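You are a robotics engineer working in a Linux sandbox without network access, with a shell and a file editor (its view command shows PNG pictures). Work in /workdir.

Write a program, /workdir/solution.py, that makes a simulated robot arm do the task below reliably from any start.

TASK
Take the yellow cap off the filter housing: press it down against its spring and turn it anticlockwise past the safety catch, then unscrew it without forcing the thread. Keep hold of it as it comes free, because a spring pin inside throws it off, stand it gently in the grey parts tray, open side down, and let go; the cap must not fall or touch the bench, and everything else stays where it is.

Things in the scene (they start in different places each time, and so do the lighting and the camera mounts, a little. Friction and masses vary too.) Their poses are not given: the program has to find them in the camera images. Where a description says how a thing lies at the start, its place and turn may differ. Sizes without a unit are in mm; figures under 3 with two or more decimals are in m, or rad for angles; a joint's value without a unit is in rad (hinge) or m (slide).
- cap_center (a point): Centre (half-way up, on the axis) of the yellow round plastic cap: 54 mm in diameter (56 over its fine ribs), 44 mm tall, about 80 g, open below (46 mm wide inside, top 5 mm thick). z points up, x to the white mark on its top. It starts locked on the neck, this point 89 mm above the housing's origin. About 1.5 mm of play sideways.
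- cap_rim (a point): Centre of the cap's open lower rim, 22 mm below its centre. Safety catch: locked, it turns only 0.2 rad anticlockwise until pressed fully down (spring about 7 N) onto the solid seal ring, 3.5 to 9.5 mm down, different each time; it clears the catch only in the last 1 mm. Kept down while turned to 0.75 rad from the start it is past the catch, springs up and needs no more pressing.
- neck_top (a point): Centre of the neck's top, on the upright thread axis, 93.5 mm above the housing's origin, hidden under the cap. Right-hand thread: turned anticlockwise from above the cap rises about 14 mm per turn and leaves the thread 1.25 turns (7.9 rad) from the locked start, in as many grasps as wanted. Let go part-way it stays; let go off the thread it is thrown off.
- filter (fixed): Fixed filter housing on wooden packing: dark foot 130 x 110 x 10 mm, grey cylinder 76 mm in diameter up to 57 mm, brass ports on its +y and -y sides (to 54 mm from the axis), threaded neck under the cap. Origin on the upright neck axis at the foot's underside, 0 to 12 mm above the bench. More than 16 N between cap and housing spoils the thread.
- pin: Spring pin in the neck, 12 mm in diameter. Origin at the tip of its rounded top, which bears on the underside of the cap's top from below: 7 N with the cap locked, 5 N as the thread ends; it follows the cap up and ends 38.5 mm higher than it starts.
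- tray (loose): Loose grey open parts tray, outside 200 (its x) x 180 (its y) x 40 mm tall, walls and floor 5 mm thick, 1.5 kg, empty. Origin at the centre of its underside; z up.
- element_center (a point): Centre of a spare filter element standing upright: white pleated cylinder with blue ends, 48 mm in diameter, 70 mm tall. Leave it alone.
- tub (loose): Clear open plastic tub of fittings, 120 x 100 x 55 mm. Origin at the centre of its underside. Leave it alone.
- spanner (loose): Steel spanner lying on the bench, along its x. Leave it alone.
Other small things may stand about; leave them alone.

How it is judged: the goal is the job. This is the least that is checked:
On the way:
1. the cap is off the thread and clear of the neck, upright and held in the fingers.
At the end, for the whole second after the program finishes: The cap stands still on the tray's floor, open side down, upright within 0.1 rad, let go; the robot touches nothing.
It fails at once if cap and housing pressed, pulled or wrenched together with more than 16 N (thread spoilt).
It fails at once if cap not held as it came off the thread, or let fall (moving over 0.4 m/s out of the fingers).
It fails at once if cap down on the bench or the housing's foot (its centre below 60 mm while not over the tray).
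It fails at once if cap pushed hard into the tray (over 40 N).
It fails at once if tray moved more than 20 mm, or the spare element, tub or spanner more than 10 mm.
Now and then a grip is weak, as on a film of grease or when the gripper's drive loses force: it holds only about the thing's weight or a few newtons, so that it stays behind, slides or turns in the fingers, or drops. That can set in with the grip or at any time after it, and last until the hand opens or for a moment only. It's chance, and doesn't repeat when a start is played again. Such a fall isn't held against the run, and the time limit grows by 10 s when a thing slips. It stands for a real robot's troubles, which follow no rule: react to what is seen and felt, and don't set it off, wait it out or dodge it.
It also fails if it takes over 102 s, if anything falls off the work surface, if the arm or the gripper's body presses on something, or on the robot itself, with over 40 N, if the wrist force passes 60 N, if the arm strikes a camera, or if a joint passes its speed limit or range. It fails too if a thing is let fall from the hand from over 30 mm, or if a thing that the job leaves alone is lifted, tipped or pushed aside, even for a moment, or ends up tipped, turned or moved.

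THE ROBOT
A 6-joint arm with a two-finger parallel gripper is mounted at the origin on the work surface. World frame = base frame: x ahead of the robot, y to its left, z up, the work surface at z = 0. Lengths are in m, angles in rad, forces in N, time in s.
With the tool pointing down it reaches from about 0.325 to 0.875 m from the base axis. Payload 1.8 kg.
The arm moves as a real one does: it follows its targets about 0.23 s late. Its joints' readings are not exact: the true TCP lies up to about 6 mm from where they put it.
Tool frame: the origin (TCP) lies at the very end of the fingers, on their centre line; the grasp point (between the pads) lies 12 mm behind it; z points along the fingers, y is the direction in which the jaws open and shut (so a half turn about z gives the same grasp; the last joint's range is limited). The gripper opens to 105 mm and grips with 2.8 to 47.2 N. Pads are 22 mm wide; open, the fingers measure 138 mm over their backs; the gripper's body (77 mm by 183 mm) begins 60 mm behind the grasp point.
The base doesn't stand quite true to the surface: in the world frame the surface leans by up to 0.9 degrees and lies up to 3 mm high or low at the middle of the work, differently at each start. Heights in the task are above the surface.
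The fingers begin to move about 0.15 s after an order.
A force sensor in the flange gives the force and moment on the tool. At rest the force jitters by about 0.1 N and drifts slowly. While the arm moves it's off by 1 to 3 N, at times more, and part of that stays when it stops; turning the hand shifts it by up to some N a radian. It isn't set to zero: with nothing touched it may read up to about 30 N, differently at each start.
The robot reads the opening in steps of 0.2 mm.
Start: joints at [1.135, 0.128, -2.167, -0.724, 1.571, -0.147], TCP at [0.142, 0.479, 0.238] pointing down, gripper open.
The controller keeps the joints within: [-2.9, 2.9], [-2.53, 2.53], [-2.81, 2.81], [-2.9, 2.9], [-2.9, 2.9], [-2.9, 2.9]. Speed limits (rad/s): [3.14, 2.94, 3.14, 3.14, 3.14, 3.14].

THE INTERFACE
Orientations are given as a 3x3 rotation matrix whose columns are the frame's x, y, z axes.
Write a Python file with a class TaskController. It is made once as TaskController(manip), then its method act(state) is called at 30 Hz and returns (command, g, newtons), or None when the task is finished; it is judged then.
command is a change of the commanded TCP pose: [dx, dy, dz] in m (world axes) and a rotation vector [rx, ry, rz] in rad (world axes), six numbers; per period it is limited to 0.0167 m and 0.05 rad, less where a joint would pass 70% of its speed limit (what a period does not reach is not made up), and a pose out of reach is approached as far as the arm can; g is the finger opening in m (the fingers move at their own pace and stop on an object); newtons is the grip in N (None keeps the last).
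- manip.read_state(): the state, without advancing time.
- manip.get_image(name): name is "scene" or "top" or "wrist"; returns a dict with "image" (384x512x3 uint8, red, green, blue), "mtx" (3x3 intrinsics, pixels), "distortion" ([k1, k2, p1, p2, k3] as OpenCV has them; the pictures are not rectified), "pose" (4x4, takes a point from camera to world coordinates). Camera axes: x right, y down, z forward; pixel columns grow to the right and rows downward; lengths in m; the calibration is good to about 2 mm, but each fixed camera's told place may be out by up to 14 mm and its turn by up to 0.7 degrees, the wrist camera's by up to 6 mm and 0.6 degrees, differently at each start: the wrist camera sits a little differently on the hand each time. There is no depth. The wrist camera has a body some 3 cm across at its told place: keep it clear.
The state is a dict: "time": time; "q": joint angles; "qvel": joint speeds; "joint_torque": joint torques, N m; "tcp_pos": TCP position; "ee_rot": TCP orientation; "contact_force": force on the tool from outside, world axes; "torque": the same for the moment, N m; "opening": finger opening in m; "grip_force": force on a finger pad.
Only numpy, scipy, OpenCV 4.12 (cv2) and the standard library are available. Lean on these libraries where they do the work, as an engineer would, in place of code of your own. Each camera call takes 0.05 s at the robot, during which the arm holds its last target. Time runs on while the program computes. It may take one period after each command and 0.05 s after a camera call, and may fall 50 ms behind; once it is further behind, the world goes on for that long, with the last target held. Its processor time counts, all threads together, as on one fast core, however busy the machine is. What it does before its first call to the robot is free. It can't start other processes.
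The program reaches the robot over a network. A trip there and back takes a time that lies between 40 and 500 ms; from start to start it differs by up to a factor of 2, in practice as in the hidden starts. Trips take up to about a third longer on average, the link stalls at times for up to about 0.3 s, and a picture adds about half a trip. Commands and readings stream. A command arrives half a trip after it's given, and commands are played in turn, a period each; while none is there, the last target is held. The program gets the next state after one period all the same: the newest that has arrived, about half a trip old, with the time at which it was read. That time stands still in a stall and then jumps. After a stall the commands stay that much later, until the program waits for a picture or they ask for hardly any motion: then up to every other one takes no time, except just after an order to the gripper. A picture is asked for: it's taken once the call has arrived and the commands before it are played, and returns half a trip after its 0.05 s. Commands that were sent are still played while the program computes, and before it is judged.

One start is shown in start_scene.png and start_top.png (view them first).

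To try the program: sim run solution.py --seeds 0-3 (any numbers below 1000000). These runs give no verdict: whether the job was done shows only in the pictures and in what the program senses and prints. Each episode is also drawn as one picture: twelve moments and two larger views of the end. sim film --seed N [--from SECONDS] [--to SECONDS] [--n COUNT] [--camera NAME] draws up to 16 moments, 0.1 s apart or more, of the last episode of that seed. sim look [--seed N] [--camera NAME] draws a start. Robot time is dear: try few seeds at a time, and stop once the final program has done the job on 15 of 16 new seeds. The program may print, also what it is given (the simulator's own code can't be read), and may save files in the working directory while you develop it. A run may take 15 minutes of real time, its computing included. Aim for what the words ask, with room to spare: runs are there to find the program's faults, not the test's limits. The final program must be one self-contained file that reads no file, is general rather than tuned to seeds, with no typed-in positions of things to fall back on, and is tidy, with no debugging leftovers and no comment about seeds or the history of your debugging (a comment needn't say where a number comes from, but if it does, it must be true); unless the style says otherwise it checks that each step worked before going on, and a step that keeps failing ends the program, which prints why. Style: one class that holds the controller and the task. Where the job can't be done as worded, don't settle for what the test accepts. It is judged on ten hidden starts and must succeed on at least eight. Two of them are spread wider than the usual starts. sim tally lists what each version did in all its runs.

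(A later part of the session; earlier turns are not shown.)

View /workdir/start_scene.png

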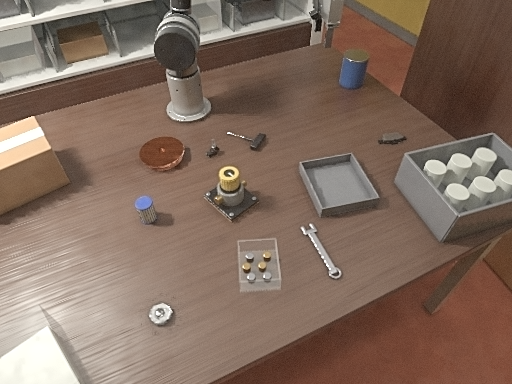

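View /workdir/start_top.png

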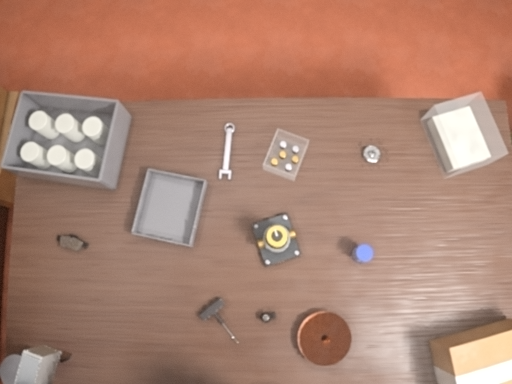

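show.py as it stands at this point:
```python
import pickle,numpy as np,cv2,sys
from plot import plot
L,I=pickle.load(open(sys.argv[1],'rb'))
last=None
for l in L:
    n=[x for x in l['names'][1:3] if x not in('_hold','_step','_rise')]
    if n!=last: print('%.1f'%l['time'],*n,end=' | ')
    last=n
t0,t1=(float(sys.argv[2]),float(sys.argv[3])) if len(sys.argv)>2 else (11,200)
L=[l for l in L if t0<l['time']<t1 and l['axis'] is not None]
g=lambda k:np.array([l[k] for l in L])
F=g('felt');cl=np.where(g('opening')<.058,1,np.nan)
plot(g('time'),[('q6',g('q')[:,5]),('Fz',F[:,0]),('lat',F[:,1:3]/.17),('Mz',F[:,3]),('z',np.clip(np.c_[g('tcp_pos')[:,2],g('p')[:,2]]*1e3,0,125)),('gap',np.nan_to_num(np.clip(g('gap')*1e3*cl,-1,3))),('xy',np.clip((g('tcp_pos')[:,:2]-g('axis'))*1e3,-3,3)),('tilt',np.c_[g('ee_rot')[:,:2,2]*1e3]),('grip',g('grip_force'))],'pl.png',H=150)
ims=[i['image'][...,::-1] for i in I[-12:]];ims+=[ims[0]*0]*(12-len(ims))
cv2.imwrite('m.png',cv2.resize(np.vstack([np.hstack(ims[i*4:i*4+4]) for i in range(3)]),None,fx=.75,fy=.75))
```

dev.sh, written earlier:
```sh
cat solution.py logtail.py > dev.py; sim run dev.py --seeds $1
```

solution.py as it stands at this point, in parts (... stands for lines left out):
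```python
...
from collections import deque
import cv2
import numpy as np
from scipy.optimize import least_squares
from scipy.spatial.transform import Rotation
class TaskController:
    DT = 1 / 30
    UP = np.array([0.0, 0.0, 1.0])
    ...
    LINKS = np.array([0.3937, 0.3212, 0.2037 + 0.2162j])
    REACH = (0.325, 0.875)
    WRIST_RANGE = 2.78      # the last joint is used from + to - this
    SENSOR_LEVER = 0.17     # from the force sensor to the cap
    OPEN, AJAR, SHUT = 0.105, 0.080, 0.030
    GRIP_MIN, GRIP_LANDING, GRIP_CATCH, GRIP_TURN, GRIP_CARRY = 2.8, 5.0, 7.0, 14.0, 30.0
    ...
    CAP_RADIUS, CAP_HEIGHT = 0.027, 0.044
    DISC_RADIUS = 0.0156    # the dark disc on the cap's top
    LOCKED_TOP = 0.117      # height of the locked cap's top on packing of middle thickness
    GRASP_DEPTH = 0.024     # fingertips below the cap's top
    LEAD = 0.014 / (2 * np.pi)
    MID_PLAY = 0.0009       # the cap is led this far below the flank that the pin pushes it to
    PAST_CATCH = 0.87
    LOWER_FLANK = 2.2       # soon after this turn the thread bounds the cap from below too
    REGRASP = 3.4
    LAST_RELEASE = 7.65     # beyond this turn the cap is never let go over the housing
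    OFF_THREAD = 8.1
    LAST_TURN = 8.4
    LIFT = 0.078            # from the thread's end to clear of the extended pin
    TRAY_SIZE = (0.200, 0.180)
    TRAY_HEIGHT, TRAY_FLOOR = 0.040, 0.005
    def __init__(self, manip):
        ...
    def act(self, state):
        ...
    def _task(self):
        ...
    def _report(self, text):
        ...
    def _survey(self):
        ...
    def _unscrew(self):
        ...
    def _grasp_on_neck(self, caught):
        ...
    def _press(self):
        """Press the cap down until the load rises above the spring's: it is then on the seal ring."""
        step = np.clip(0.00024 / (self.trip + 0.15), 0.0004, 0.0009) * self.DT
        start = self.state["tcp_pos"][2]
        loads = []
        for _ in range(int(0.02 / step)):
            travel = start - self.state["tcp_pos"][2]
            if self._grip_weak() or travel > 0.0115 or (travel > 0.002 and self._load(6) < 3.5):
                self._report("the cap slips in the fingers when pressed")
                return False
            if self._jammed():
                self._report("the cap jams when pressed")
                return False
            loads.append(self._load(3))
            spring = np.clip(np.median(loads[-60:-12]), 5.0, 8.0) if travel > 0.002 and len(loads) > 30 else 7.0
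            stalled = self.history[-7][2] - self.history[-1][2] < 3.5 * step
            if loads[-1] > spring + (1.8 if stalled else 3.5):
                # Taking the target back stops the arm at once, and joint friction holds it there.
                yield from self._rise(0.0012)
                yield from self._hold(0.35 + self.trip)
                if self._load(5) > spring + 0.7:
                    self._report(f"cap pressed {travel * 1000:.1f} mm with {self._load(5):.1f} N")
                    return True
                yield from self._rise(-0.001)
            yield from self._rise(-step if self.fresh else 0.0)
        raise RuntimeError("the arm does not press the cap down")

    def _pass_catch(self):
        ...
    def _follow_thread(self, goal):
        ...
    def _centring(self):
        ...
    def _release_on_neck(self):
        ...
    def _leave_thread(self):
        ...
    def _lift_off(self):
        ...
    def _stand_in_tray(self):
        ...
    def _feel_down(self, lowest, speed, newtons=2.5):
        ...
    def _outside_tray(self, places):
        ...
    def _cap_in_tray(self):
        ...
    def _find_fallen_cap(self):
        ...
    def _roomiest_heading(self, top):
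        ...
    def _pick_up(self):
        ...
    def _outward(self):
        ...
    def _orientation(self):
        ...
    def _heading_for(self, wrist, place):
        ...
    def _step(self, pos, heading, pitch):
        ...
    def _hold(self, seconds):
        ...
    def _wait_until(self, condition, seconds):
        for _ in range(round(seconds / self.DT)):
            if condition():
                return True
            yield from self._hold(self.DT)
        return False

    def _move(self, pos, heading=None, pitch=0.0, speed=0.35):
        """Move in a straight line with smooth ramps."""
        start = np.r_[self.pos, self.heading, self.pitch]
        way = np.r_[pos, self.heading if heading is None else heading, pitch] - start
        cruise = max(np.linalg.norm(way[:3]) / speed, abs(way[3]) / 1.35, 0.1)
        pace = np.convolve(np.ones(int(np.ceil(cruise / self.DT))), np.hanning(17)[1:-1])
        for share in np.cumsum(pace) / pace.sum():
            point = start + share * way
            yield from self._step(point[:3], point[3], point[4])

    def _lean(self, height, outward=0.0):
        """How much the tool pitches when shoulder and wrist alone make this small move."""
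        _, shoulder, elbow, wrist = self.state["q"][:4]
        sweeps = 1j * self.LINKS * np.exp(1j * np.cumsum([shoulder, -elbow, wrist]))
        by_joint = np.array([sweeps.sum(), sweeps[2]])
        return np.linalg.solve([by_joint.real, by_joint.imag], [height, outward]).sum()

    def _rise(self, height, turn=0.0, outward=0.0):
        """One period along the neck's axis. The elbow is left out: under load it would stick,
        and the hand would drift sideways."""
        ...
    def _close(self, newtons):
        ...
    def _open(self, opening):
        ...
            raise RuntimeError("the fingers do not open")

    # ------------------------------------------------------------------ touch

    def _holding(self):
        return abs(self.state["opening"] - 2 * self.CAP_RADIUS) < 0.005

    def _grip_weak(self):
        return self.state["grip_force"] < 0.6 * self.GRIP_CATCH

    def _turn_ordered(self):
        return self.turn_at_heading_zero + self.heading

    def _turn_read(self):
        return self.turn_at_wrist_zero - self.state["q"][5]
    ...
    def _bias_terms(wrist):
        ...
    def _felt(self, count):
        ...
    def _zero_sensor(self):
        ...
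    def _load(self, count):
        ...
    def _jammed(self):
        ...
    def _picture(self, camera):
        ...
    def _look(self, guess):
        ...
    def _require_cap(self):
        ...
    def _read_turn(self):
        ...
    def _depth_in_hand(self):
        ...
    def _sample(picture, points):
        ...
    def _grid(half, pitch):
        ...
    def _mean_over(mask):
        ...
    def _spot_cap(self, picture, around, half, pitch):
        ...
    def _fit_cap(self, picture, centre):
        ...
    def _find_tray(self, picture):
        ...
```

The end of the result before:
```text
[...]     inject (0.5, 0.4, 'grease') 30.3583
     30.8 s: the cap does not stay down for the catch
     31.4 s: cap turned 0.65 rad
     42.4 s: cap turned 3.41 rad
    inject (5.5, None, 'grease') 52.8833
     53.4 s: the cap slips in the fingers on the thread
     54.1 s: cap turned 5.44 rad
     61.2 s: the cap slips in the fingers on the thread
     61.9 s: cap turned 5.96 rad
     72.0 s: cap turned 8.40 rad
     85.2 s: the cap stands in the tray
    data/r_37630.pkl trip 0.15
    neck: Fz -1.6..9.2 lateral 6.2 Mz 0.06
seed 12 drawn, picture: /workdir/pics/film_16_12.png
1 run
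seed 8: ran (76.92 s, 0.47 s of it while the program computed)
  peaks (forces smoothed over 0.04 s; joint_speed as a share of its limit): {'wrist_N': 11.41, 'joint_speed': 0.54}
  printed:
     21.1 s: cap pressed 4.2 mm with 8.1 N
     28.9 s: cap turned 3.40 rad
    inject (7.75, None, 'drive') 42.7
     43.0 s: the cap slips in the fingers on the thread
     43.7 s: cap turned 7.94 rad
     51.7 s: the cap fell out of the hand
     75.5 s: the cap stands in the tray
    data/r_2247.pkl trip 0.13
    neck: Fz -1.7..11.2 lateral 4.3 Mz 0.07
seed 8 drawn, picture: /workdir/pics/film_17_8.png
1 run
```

```bash
cd /workdir; python3 show.py data/r_2247.pkl 36 100; cp pl.png pl2.png; cp m.png m2.png; echo; python3 show.py data/r_37630.pkl 26 75
```

View /workdir/pl.png

View /workdir/pl2.png

View /workdir/m2.png

```text
0.0 _survey _move | 3.5 _survey | 3.9 _survey _require_cap | 4.3 _survey _move | 6.4 _survey _require_cap | 6.8 _survey _move | 8.9 _survey _require_cap | 9.3 _survey _move | 11.4 _survey _require_cap | 11.8 _unscrew _grasp_on_neck | 14.7 _unscrew _press | 21.1 _unscrew _pass_catch | 23.5 _unscrew _follow_thread | 28.3 _unscrew _read_turn | 28.7 _unscrew _release_on_neck | 30.6 _unscrew _grasp_on_neck | 36.6 _unscrew _follow_thread | 43.0 _unscrew _read_turn | 43.4 _unscrew _leave_thread | 45.9 _lift_off | 47.7 _lift_off _move | 49.0 _stand_in_tray _move | 51.1 _stand_in_tray | 51.4 _stand_in_tray _open | 51.7 _find_fallen_cap _move | 55.2 _find_fallen_cap | 55.5 _find_fallen_cap _move | 57.9 _find_fallen_cap _look | 58.3 _pick_up _move | 59.4 _pick_up | 60.0 _pick_up _feel_down | 63.1 _pick_up _close | 63.7 _pick_up _move | 65.3 _stand_in_tray _stand_in_tray | 75.2 | 
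0.0 _survey _move | 3.5 _survey | 3.9 _survey _require_cap | 4.3 _survey _move | 6.5 _survey _require_cap | 6.8 _survey _move | 9.0 _survey _require_cap | 9.4 _survey _move | 11.5 _survey _require_cap | 11.9 _unscrew _grasp_on_neck | 15.0 _unscrew _press | 29.1 _unscrew _pass_catch | 30.8 _unscrew _read_turn | 31.2 _unscrew _release_on_neck | 33.2 _unscrew _grasp_on_neck | 37.4 _unscrew _follow_thread | 41.8 _unscrew _read_turn | 42.1 _unscrew _release_on_neck | 44.2 _unscrew _grasp_on_neck | 49.6 _unscrew _follow_thread | 53.4 _unscrew _read_turn | 53.8 _unscrew _release_on_neck | 55.8 _unscrew _grasp_on_neck | 59.9 _unscrew _follow_thread | 61.2 _unscrew _read_turn | 61.6 _unscrew _release_on_neck | 63.7 _unscrew _grasp_on_neck | 67.3 _unscrew _follow_thread | 71.3 _unscrew _read_turn | 71.8 _lift_off | 73.5 _lift_off _move | 74.8 _stand_in_tray _stand_in_tray | 85.0 |
```

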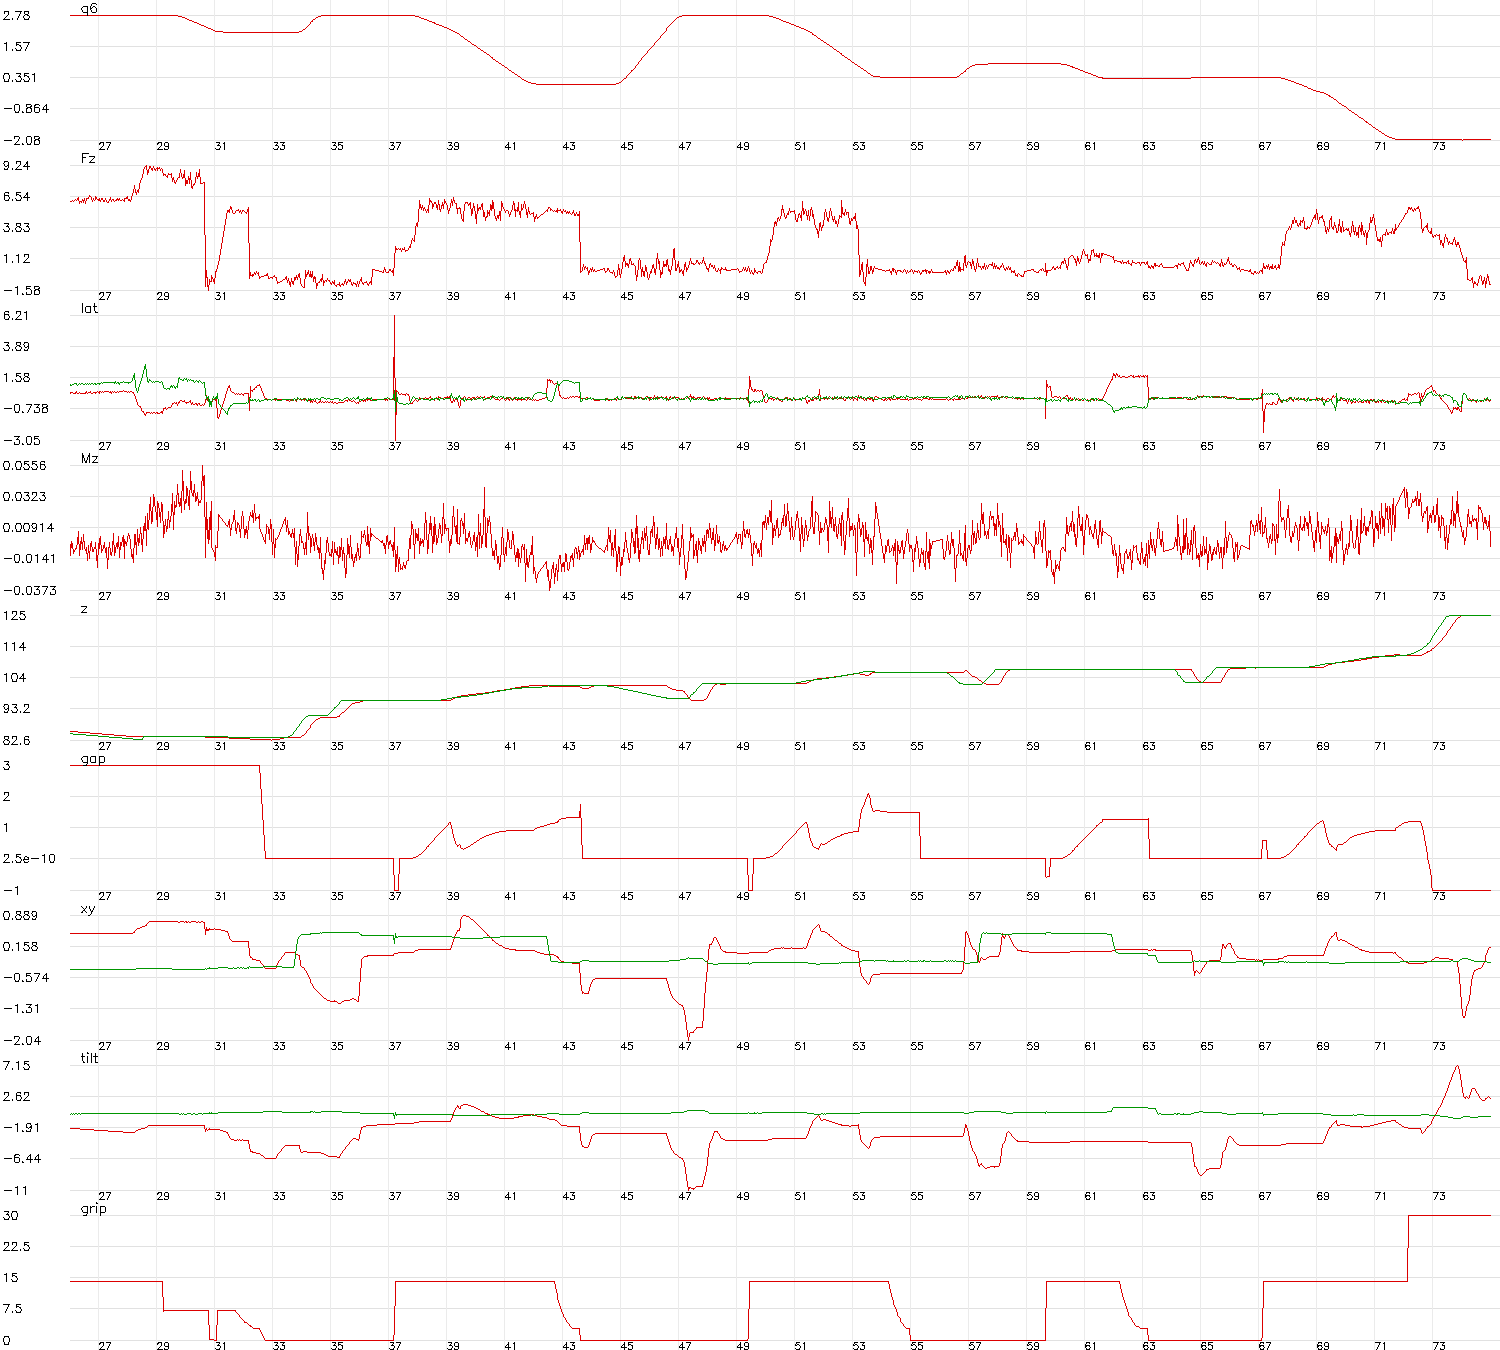

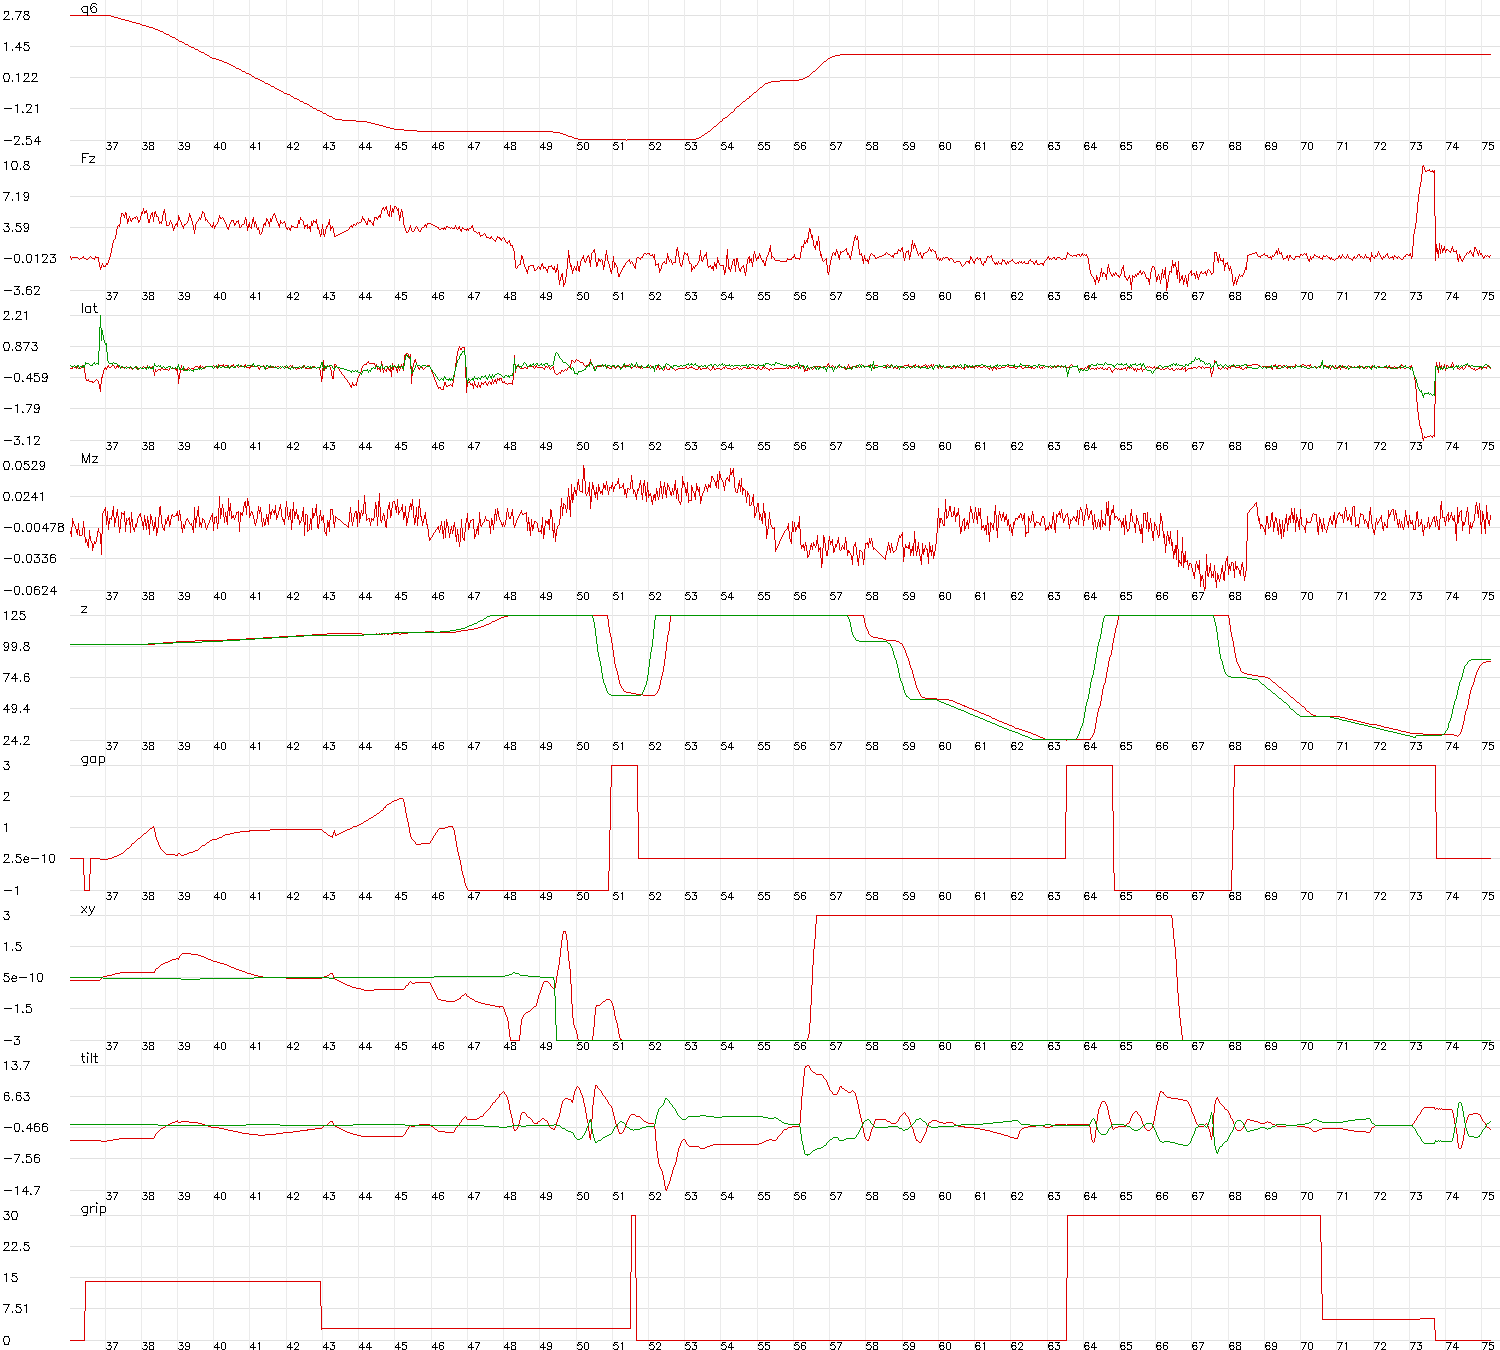

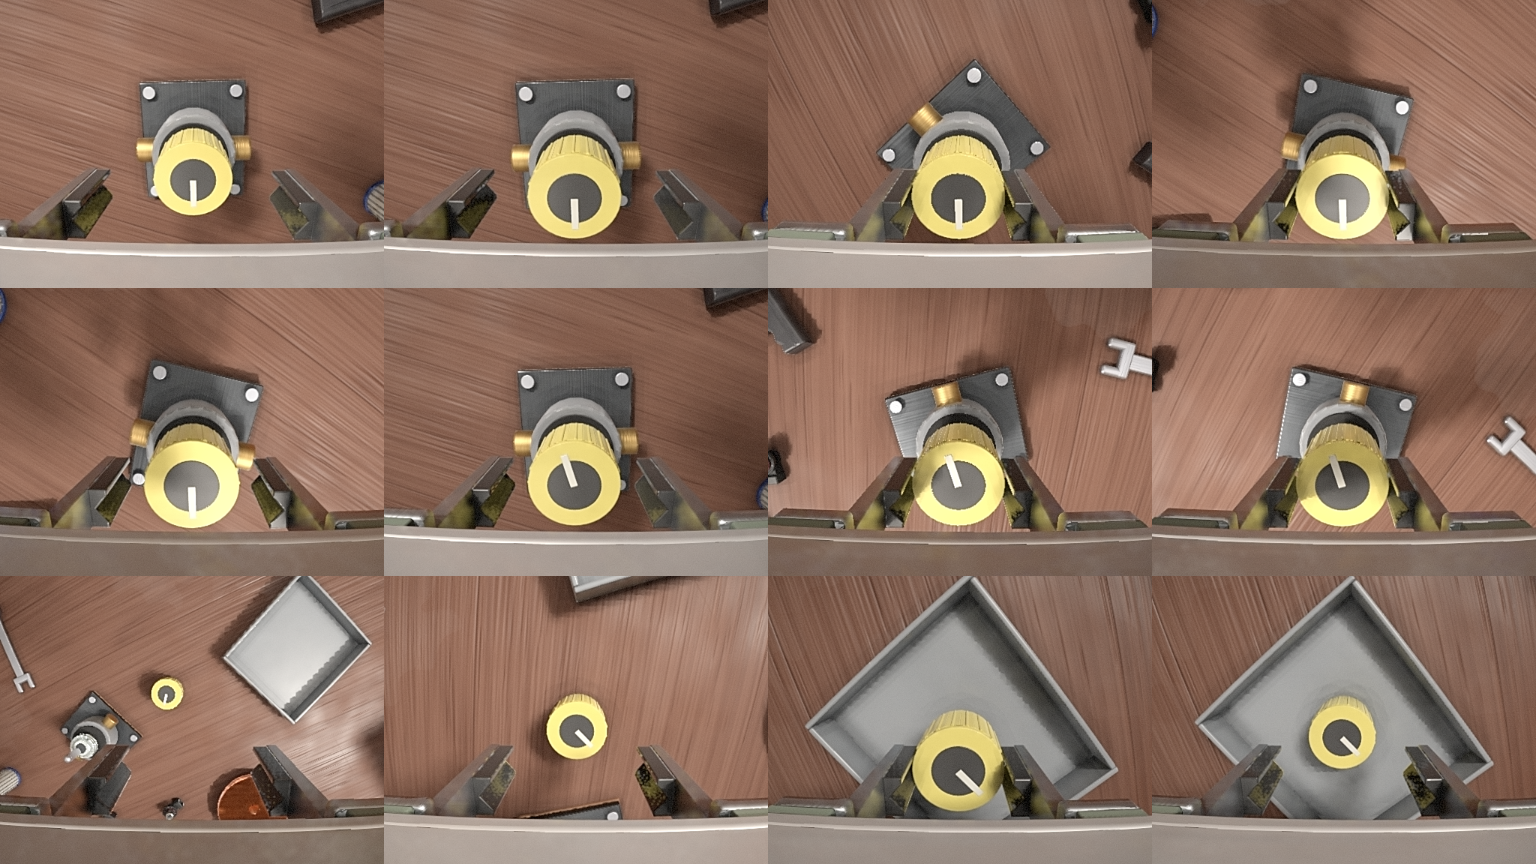

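```bash
cd /workdir; sed -i 's/travel > 0.0115/travel > 0.012/' solution.py; sed -n 1,400p solution.py; awk 'length>115' solution.py
```

```text
"""Take the safety cap off the filter housing and stand it in the parts tray.

The task is written as generators that yield one robot command per control period.

The arm is stiff and its joints stick, so the cap is kept off the thread's flanks: the hand
carries the spring pin's load and leads the cap through the middle of the thread's play.
That load is also the test of the grip, as it vanishes when the cap slips.
"""
from collections import deque

import cv2
import numpy as np
from scipy.optimize import least_squares
from scipy.spatial.transform import Rotation


class TaskController:
    DT = 1 / 30
    UP = np.array([0.0, 0.0, 1.0])

    # Robot. Links are (height + i * reach) in the arm's plane with all joints at zero.
    LINKS = np.array([0.3937, 0.3212, 0.2037 + 0.2162j])
    REACH = (0.325, 0.875)
    WRIST_RANGE = 2.78      # the last joint is used from + to - this
    SENSOR_LEVER = 0.17     # from the force sensor to the cap
    OPEN, AJAR, SHUT = 0.105, 0.080, 0.030
    GRIP_MIN, GRIP_LANDING, GRIP_CATCH, GRIP_TURN, GRIP_CARRY = 2.8, 5.0, 7.0, 14.0, 30.0

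    # Cap and thread. Turns are anticlockwise from the locked start.
    CAP_RADIUS, CAP_HEIGHT = 0.027, 0.044
    DISC_RADIUS = 0.0156    # the dark disc on the cap's top
    LOCKED_TOP = 0.117      # height of the locked cap's top on packing of middle thickness
    GRASP_DEPTH = 0.024     # fingertips below the cap's top
    LEAD = 0.014 / (2 * np.pi)
    MID_PLAY = 0.0009       # the cap is led this far below the flank that the pin pushes it to
    PAST_CATCH = 0.87
    LOWER_FLANK = 2.2       # soon after this turn the thread bounds the cap from below too
    REGRASP = 3.4
    LAST_RELEASE = 7.65     # beyond this turn the cap is never let go over the housing
    OFF_THREAD = 8.1
    LAST_TURN = 8.4
    LIFT = 0.078            # from the thread's end to clear of the extended pin

    TRAY_SIZE = (0.200, 0.180)
    TRAY_HEIGHT, TRAY_FLOOR = 0.040, 0.005

    def __init__(self, manip):
        self.manip = manip
        self.state = manip.read_state()
        self.fresh = True
        self.history = deque(maxlen=600)    # time, last joint, TCP height, force up, tool moment

        # The commanded pose: straight down at `heading`, then leaning by `pitch` in the arm's plane.
        self.pos = np.array(self.state["tcp_pos"], float)
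        self.heading = np.arctan2(self.state["ee_rot"][1][0], self.state["ee_rot"][0][0])
        self.pitch = 0.0
        self.rot = self._orientation()
        self.opening, self.grip = self.OPEN, self.GRIP_TURN
        self.catch_grip = self.GRIP_CATCH

        self.trip = 0.0                     # network round trip
        self.bias = np.zeros((4, 4))        # force sensor's offset as a series in the last joint
        self.axis = self.tray = None        # where the TCP must read to be on the neck, over the tray
        self.tray_yaw = None
        self.camera_error = 0j              # the wrist camera's error, x + iy at heading zero
        self.locked_top = self.locked_mark = None
        self.top = None                     # cap's top as last seen
        self.turn = 0.0                     # cap's turn as last seen
        self.turn_at_wrist_zero = self.turn_at_heading_zero = self.flank_at_turn_zero = None
        self.steps = self._task()

    def act(self, state):
        self.fresh = not self.history or state["time"] > self.history[-1][0]
        self.state = state
        if self.fresh:
            moment = np.transpose(state["ee_rot"]) @ state["torque"]
            self.history.append(np.r_[state["time"], state["q"][5], state["tcp_pos"][2],
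                                      state["contact_force"][2], moment])
        try:
            return next(self.steps, None)
        except RuntimeError as error:
            print(f"Stopped at {state['time']:.1f} s: {error}")
            return None

    # ------------------------------------------------------------------ the task

    def _task(self):
        yield from self._survey()
        yield from self._unscrew()
        yield from self._lift_off()
        for _ in range(3):
            if not (yield from self._stand_in_tray()):
                self._report("the cap fell out of the hand")
                yield from self._find_fallen_cap()
            if self._cap_in_tray():
                self._report("the cap stands in the tray")
                return
            yield from self._pick_up()
        raise RuntimeError("the cap keeps falling out of the hand")

    def _report(self, text):
        print(f"{self.state['time']:5.1f} s: {text}")

    def _survey(self):
        """Find cap and tray from above, then the neck's axis with the wrist camera."""
        picture = self._picture("top")
        middle = np.array([np.mean(self.REACH), 0.0, self.LOCKED_TOP])
        rough, score = self._spot_cap(picture, middle, 0.4, 0.002)
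        if score < 15:
            raise RuntimeError("the top camera shows no yellow cap")
        tray, self.tray_yaw = self._find_tray(picture)

        hover = rough + 0.045 * self.UP
        wrists = np.linspace(-self.WRIST_RANGE, self.WRIST_RANGE, 4)
        yield from self._move(hover + 0.04 * self.UP, self._heading_for(wrists[0], hover))
        yield from self._move(hover, speed=0.1)
        yield from self._hold(0.4)
        self.top = rough
        yield from self._require_cap()
        self.pos = np.array(self.state["tcp_pos"], float)   # the settled arm is on its target

        # A camera that sits off its told place makes the cap seem to circle as the hand turns.
        # The centre of that circle is where the hand's own axis meets the cap.
        self.history.clear()
        over = self.top + 0.005 * self.UP
        headings, places = [], []
        for wrist in wrists[1:]:
            yield from self._move(over, self._heading_for(wrist, over), speed=0.1)
            yield from self._require_cap()
            headings.append(self.heading)
            places.append(complex(*self.top[:2]))
        circle = np.c_[np.ones(len(places)), np.exp(1j * np.array(headings))]
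        fit = np.linalg.lstsq(circle, places, rcond=None)[0]
        if np.abs(circle @ fit - places).max() > 0.0015:
            raise RuntimeError("the wrist camera's views of the cap disagree")
        self.axis = np.array([fit[0].real, fit[0].imag])
        self.camera_error = fit[1]
        self.tray = tray + self.axis - rough[:2]
        self.locked_top = self.top[2]

        samples = np.array(self.history)
        self.bias = np.linalg.lstsq(self._bias_terms(samples[:, 1]), samples[:, 3:], rcond=None)[0]

    def _unscrew(self):
        """Grasp and turn until the cap is off the thread; it is then still held."""
        for _ in range(7):
            rise = self.top[2] - self.locked_top
            caught = self.turn < 0.5 or rise < -0.0005
            goal = self.REGRASP if self.turn < self.REGRASP - 0.3 else self.LAST_TURN
            held = yield from self._grasp_on_neck(caught)
            if held and caught:
                held = (yield from self._press()) and (yield from self._pass_catch())
            if held:
                yield from self._follow_thread(goal)
            yield from self._read_turn()
            self._report(f"cap turned {self.turn:.2f} rad")
            if self.turn > self.LAST_RELEASE:
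                yield from self._leave_thread()
                return
            yield from self._release_on_neck()
        raise RuntimeError("the cap is still on the thread after seven grasps")

    def _grasp_on_neck(self, caught):
        """Take the cap, arriving in the direction of the next move so that the joints have no slack."""
        depth = self.top[2] - self.GRASP_DEPTH
        spare_turn = self.LAST_TURN + 0.7 - self.turn
        wrist = min(self.WRIST_RANGE, spare_turn - self.WRIST_RANGE)
        heading = self._heading_for(wrist, self.axis)
        place = np.r_[self.axis, depth]
        if caught:
            if self.pos[2] < depth + 0.01:
                yield from self._move(place + 0.012 * self.UP, heading, speed=0.05)
            yield from self._move(place, heading, speed=0.05)
        else:
            run_up = 0.005
            lean = -self._lean(run_up + 0.006)
            yield from self._move(place - run_up * self.UP, heading, lean, speed=0.05)
            yield from self._hold(0.5)
            for _ in range(15):
                yield from self._rise(run_up / 15)
        yield from self._wait_until(
            lambda: np.linalg.norm(self.state["tcp_pos"][:2] - self.axis) < 0.0005
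            and abs(self.state["tcp_pos"][2] - depth) < 0.0006, 2.0)
        if self.locked_mark is None:
            self.locked_mark = yield from self._require_cap()
            self.locked_top = self.top[2]
        else:
            yield from self._read_turn()
        self._zero_sensor()
        held = yield from self._close(self.GRIP_TURN)

        held_down = self.locked_top + self.LEAD * self.turn - self.top[2] if caught else 0.0
        flank = self.state["tcp_pos"][2] + (held_down if held_down > 0.0015 else 0.0)
        self.flank_at_turn_zero = flank - self.LEAD * self.turn
        self.turn_at_wrist_zero = self.turn + self.state["q"][5]
        self.turn_at_heading_zero = self.turn - self.heading
        return held

    def _press(self):
        """Press the cap down until the load rises above the spring's: it is then on the seal ring."""
        step = np.clip(0.00024 / (self.trip + 0.15), 0.0004, 0.0009) * self.DT
        start = self.state["tcp_pos"][2]
        loads = []
        for _ in range(int(0.02 / step)):
            travel = start - self.state["tcp_pos"][2]
            if self._grip_weak() or travel > 0.012 or (travel > 0.002 and self._load(6) < 3.5):
                self._report("the cap slips in the fingers when pressed")
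                return False
            if self._jammed():
                self._report("the cap jams when pressed")
                return False
            loads.append(self._load(3))
            spring = np.clip(np.median(loads[-60:-12]), 5.0, 8.0) if travel > 0.002 and len(loads) > 30 else 7.0
            stalled = self.history[-7][2] - self.history[-1][2] < 3.5 * step
            if loads[-1] > spring + (1.8 if stalled else 3.5):
                # Taking the target back stops the arm at once, and joint friction holds it there.
                yield from self._rise(0.0012)
                yield from self._hold(0.35 + self.trip)
                if self._load(5) > spring + 0.7:
                    self._report(f"cap pressed {travel * 1000:.1f} mm with {self._load(5):.1f} N")
                    return True
                yield from self._rise(-0.001)
            yield from self._rise(-step if self.fresh else 0.0)
        raise RuntimeError("the arm does not press the cap down")

    def _pass_catch(self):
        """Turn the cap past the catch while it is down.

        The grip is eased so that the cap slides in the fingers before it binds on ring or catch.
        """
        self.grip = self.catch_grip
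        rate = 0.0
        while (left := self.PAST_CATCH - self._turn_ordered()) > 0:
            if self._grip_weak() or self._jammed():
                self._report("the cap does not turn at the catch")
                return False
            if self._load(5) < 3.0:
                self._report("the cap does not stay down for the catch")
                self.catch_grip += 1.0
                return False
            rate = min(rate + 0.8 * self.DT, 0.5)
            yield from self._rise(0.0, min(rate * self.DT, left + 1e-6))
        yield from self._read_turn()
        if self.turn < self.PAST_CATCH - 0.15 or self._load(5) < 3.0:
            self._report("the cap has not passed the catch")
            return False
        if self._load(5) > 10.0:
            self.flank_at_turn_zero -= 0.0002   # allow for the slide
        self.grip = self.GRIP_TURN
        return True

    def _follow_thread(self, goal):
        """Turn to `goal`, rising in the middle of the thread's play; stop on a slip or a jam."""
        first = self._turn_ordered()
        goal = min(goal, self.turn_at_wrist_zero + self.WRIST_RANGE + 0.07)
        turns, heights = [first], [self.pos[2]]
        lag = self.pos[2] - self.state["tcp_pos"][2] - 0.00035      # the shoulder breaks loose with a jump
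        rate = 0.0
        while (left := goal - turns[-1]) > 0:
            turn, height = self._turn_read(), self.state["tcp_pos"][2]
            gap = self.flank_at_turn_zero + self.LEAD * turn - height
            load = self._load(6)
            loaded = turn > first + 0.4
            slipping = self._grip_weak() or (loaded and self._load(9) < 1.5)
            if (slipping and first < self.LAST_RELEASE - 0.1) or load < -4.0:
                self._report("the cap slips in the fingers on the thread")
                return
            if load > 15.0 or self._jammed():
                self._report("the cap jams on the thread")
                return
            low = turn > self.LOWER_FLANK and load > 7.5
            if low:
                self.flank_at_turn_zero += 0.0008 * self.DT
            elif loaded and load < 2.6 and not slipping:
                self.flank_at_turn_zero -= 0.0005 * self.DT

            if gap > self.MID_PLAY + 0.0006 or low:
                wanted = 0.1 if turns[-1] > self.LOWER_FLANK else 0.4
            else:
                wanted = 0.8 if loaded else 0.45
            wanted = min(wanted, np.sqrt(2.0 * left) + 0.05)
            rate += np.clip(wanted - rate, -4.0 * self.DT, 1.5 * self.DT)
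            advance = min(rate * self.DT, left + 1e-6)

            # The turn tells which command the arm has got to, whatever the delay,
            # and so how far friction makes its height lag.
            if heights[-1] > heights[0]:
                lag += (np.interp(turn, turns, heights) - height - lag) * (1.0 if gap > 0.0018 else 0.07)
            target = self.flank_at_turn_zero + self.LEAD * (turns[-1] + advance) - self.MID_PLAY + lag
            rise = np.clip(target - self.pos[2], 0.0, 0.005 * self.DT)
            yield from self._rise(rise, advance, self._centring() if rise > 0 else 0.0)
            turns.append(turns[-1] + advance)
            heights.append(self.pos[2])

    def _centring(self):
        """This period's outward move that brings the hand back onto the neck's axis."""
        error = (self.axis - self.state["tcp_pos"][:2]) @ self._outward()[:2]
        ordered = (self.pos[:2] - self.axis) @ self._outward()[:2]
        if abs(error) < 0.0002 or ordered * np.sign(error) > 0.0025:
            return 0.0
        return np.clip(error, -0.0007, 0.0007) * self.DT

    def _release_on_neck(self):
        """Hand the spring's load back to the thread gently, and open."""
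        under_catch = 0.2 < self.turn < 0.75
        gap = self.locked_top + self.LEAD * self.turn - self.top[2]
        if gap > 0.003 and not under_catch:
            goal = self.state["tcp_pos"][2] + gap - 0.0015
            for _ in range(3):
                left = goal - self.state["tcp_pos"][2]
                if left < 0.0007 or self._load(5) < 3.0:
                    break
                for _ in range(20):
                    yield from self._rise(left / 20)
                yield from self._hold(0.4 + self.trip)
        # Once unloaded the arm closes on its target, so put that where the arm is.
        lag = self.state["tcp_pos"][2] - self.pos[2]
        for _ in range(4):
            yield from self._rise(lag / 4)
        for self.grip in np.geomspace(self.grip, self.GRIP_MIN, 20):
            yield from self._hold(self.DT)
        yield from self._hold(0.1)
        yield from self._open(self.AJAR)
        yield from self._read_turn()

    def _leave_thread(self):
        """Make sure that the held cap is off the thread, turning on if it fell behind the hand."""
        self.grip = self.GRIP_CARRY
        for _ in range(3):
            if self.turn > self.OFF_THREAD:
                return
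            behind = self._turn_ordered() - self.turn
            self.turn_at_heading_zero -= behind
            self.turn_at_wrist_zero -= behind
            self.flank_at_turn_zero = self.state["tcp_pos"][2] - self.LEAD * self.turn
            if self._load(6) > 2.5:
                self.flank_at_turn_zero += self.MID_PLAY
            yield from self._follow_thread(self.LAST_TURN)
            yield from self._read_turn()
        if self.turn <= self.OFF_THREAD:
            raise RuntimeError("the cap does not follow the hand off the thread's end")

    def _lift_off(self):
        """Lift the cap straight up, slowly while it is on the neck, until it is clear of the pin."""
        start = self.pos[2]
        while (risen := self.pos[2] - start) < 0.013:
            if self._load(4) < -5.0:
                yield from self._rise(-0.002)
                raise RuntimeError("the cap holds on to the neck")
            yield from self._rise(min(0.002 + 2.0 * risen, 0.015) * self.DT)
        yield from self._move(np.r_[self.axis, start + self.LIFT], speed=0.08)

    def _stand_in_tray(self):
        """Carry the cap over, feel for the tray's floor, let go and look. False if it was lost."""
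        heading = self._heading_for(np.clip(self.state["q"][5], -2.0, 2.0), self.tray)
        for height in (self.pos[2], self.TRAY_HEIGHT + 0.035):
            if not self._holding():
                return False
            yield from self._move(np.r_[self.tray, height], heading, speed=0.2)
        depth = yield from self._depth_in_hand()
        if depth is None:
            return False
        touch = self.TRAY_FLOOR + max(self.CAP_HEIGHT - depth, 0.0)
        self._zero_sensor()
        landed = yield from self._feel_down(touch + 0.018, 0.025, 5.0)

        # A soft grip lets the cap slide, which limits the force when it lands.
        # Where the fingertips could reach the floor themselves the hand only creeps.
        if not landed:
            self.grip = self.GRIP_LANDING
            yield from self._hold(0.3)
            self._zero_sensor()
            landed = yield from self._feel_down(self.TRAY_FLOOR + 0.012, 0.007)
        if not landed:
            slid = yield from self._depth_in_hand()
            landed = slid is None or slid > depth + 0.003
        if not landed and not (yield from self._feel_down(self.TRAY_FLOOR - 0.012, 0.002)):
            raise RuntimeError("the cap does not reach the tray's floor")
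        yield from self._hold(0.2)
        yield from self._open(self.AJAR)
        standing = np.r_[self.tray, self.TRAY_FLOOR + self.CAP_HEIGHT]
        yield from self._move(standing + 0.04 * self.UP, speed=0.12)
        return (yield from self._look(standing)) is not None

    def _feel_down(self, lowest, speed, newtons=2.5):
        """Go down until something pushes back or the cap leaves the fingers; False at `lowest`."""
        held = self._holding()
        while self.pos[2] > lowest:
            if self._load(4) > newtons or (held and not self._holding()):
                yield from self._step(self.pos + speed * 0.2 * self.UP, self.heading, self.pitch)
                return True
            yield from self._step(self.pos - speed * self.DT * self.UP, self.heading, self.pitch)
        yield from self._hold(0.3 + self.trip)
        return self._load(4) > newtons

    def _outside_tray(self, places):
        """How far places (x + iy) lie outside the tray's outline; negative inside."""
        local = (places - complex(*self.tray)) * np.exp(-1j * self.tray_yaw)
        return np.maximum(np.abs(local.real) - self.TRAY_SIZE[0] / 2, np.abs(local.imag) - self.TRAY_SIZE[1] / 2)
```

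```bash
cd /workdir; python3 - <<'E'
s=open('solution.py').read()
def rep(a,b):
    global s
    assert s.count(a)==1,a
    s=s.replace(a,b)
def between(a,b,new):
    global s
    i=s.index(a);j=s.index(b,i); s=s[:i]+new+s[j:]
rep('''            if self.turn > self.LAST_RELEASE:
                yield from self._leave_thread()
                return
''','''            if self.turn > self.LAST_RELEASE and (yield from self._leave_thread()):
                return
''')
rep("# beyond this turn the cap is never let go over the housing","# beyond this turn a cap that follows the hand is not let go")
between("    def _leave_thread","    def _lift_off",'''    def _leave_thread(self):
        """Make sure that the held cap is off the thread, turning on if it fell behind the hand.

        False if it stays on the thread however the hand turns: it then needs a new grasp.
        """
        self.grip = self.GRIP_CARRY
        for _ in range(3):
            before = self.turn
            if before > self.OFF_THREAD:
                return True
            behind = self._turn_ordered() - before
            self.turn_at_heading_zero -= behind
            self.turn_at_wrist_zero -= behind
            self.flank_at_turn_zero = self.state["tcp_pos"][2] - self.LEAD * before
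            if self._load(6) > 2.5:
                self.flank_at_turn_zero += self.MID_PLAY
            yield from self._follow_thread(self.LAST_TURN)
            yield from self._read_turn()
            if self.turn < before + 0.1 and self.turn < self.OFF_THREAD and self._load(6) < 1.5:
                return False
        if self.turn <= self.OFF_THREAD:
            raise RuntimeError("the cap does not follow the hand off the thread's end")
        return True

''')
rep('''        for self.grip in np.geomspace(self.grip, self.GRIP_MIN, 20):
''','''        for grip in np.geomspace(self.grip, self.GRIP_MIN, 20):
            self.grip = grip
''')
between("    def _feel_down","    def _outside_tray",'''    def _feel_down(self, lowest, speed, newtons=2.5):
        """Go down until something pushes back or the cap leaves the fingers; False at `lowest`."""
        held = self._holding()
        for _ in range(3):
            while self.pos[2] > lowest and self._load(4) < newtons and held == self._holding():
                yield from self._step(self.pos - speed * self.DT * self.UP, self.heading, self.pitch)
            stopped_early = self.pos[2] > lowest
            if stopped_early:
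                yield from self._step(self.pos + speed * 0.15 * self.UP, self.heading, self.pitch)
            yield from self._hold(0.3 + self.trip)
            if self._load(5) > 0.8 * newtons or held != self._holding():
                return True
            if not stopped_early:
                return False
        return True

''')
rep("        yield from self._hold(0.2)\n        yield from self._open(self.AJAR)\n        standing","        yield from self._open(self.AJAR)\n        standing")
rep('''    def _grip_weak(self):
        return self.state["grip_force"] < 0.6 * self.GRIP_CATCH
''','''    def _grip_weak(self, least_ordered=GRIP_CATCH):
        return self.state["grip_force"] < 0.7 * least_ordered
''')
rep("            if self._grip_weak() or travel > 0.012 or (travel > 0.002 and self._load(6) < 3.5):\n",
"            unloaded = travel > 0.002 and self._load(6) < 3.5\n            if self._grip_weak(self.GRIP_TURN) or unloaded or travel > 0.012:\n")
between("    def _move(","    def _lean(",'''    def _move(self, pos, heading=None, pitch=0.0, speed=0.35):
        """Move with smooth ramps, on an arc about the base so as to stay within reach."""
        def polar(place):
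            return np.r_[np.hypot(place[0], place[1]), np.arctan2(place[1], place[0]), place[2]]

        start = np.r_[polar(self.pos), self.heading, self.pitch]
        way = np.r_[polar(pos), self.heading if heading is None else heading, pitch] - start
        length = np.linalg.norm(way[:3] * [1.0, start[0] + way[0] / 2, 1.0])
        cruise = max(length / speed, abs(way[3]) / 1.35, abs(way[3] - way[1]) / 1.6, 0.1)
        pace = np.convolve(np.ones(int(np.ceil(cruise / self.DT))), np.hanning(17)[1:-1])
        for share in np.cumsum(pace) / pace.sum():
            radius, azimuth, height, *turns = start + share * way
            yield from self._step(np.array([radius * np.cos(azimuth), radius * np.sin(azimuth), height]), *turns)

''')
rep('''        depth = self.top[2] - self.GRASP_DEPTH
        spare_turn''','''        height = self.top[2] - self.GRASP_DEPTH
        spare_turn''')
rep("np.r_[self.axis, depth]","np.r_[self.axis, height]");rep("< depth + 0.01:","< height + 0.01:");rep("[2] - depth) < 0.0006","[2] - height) < 0.0006")
open('solution.py','w').write(s)
E
mkdir old; mv data/r_* old/; sh dev.sh 100-103
```

```text
seed 100: ran (70.75 s, 0.41 s of it while the program computed)
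  peaks (forces smoothed over 0.04 s; joint_speed as a share of its limit): {'wrist_N': 24.44, 'joint_speed': 0.43}
  printed:
     26.2 s: cap pressed 7.7 mm with 9.1 N
     30.6 s: the cap slips in the fingers on the thread
     31.2 s: cap turned 1.49 rad
     41.4 s: cap turned 3.36 rad
     55.9 s: cap turned 8.40 rad
     69.3 s: the cap stands in the tray
    data/r_105415.pkl trip 0.14
    neck: Fz -23.4..10.9 lateral 8.8 Mz 0.05
seed 101: ran (65.4 s, 0.29 s of it while the program computed)
  peaks (forces smoothed over 0.04 s; joint_speed as a share of its limit): {'wrist_N': 11.82, 'joint_speed': 0.43}
  printed:
     26.9 s: cap pressed 9.4 mm with 10.9 N
     35.2 s: cap turned 3.40 rad
     50.5 s: cap turned 8.40 rad
     64.0 s: the cap stands in the tray
    data/r_94114.pkl trip 0.09
    neck: Fz -1.4..11.1 lateral 4.7 Mz 0.05
seed 102: ran (70.85 s, 0.47 s of it while the program computed)
  peaks (forces smoothed over 0.04 s; joint_speed as a share of its limit): {'wrist_N': 13.91, 'joint_speed': 0.43}
  printed:
     28.7 s: cap pressed 9.5 mm with 12.5 N
     37.2 s: cap turned 3.40 rad
     52.8 s: cap turned 8.39 rad
     69.4 s: the cap stands in the tray
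    data/r_90195.pkl trip 0.15
    neck: Fz -2.3..12.8 lateral 5.9 Mz 0.09
seed 103: ran (63.53 s, 0.54 s of it while the program computed)
  peaks (forces smoothed over 0.04 s; joint_speed as a share of its limit): {'wrist_N': 9.61, 'joint_speed': 0.46}
  printed:
     25.2 s: cap pressed 7.8 mm with 8.0 N
     33.3 s: cap turned 3.38 rad
     48.3 s: cap turned 8.39 rad
     62.1 s: the cap stands in the tray
    data/r_21395.pkl trip 0.08
    neck: Fz -2.1..9.7 lateral 3.4 Mz 0.05
seed 100 drawn, picture: /workdir/pics/film_21_100.png
seed 101 drawn, picture: /workdir/pics/film_21_101.png
seed 102 drawn, picture: /workdir/pics/film_21_102.png
seed 103 drawn, picture: /workdir/pics/film_21_103.png
4 run
```

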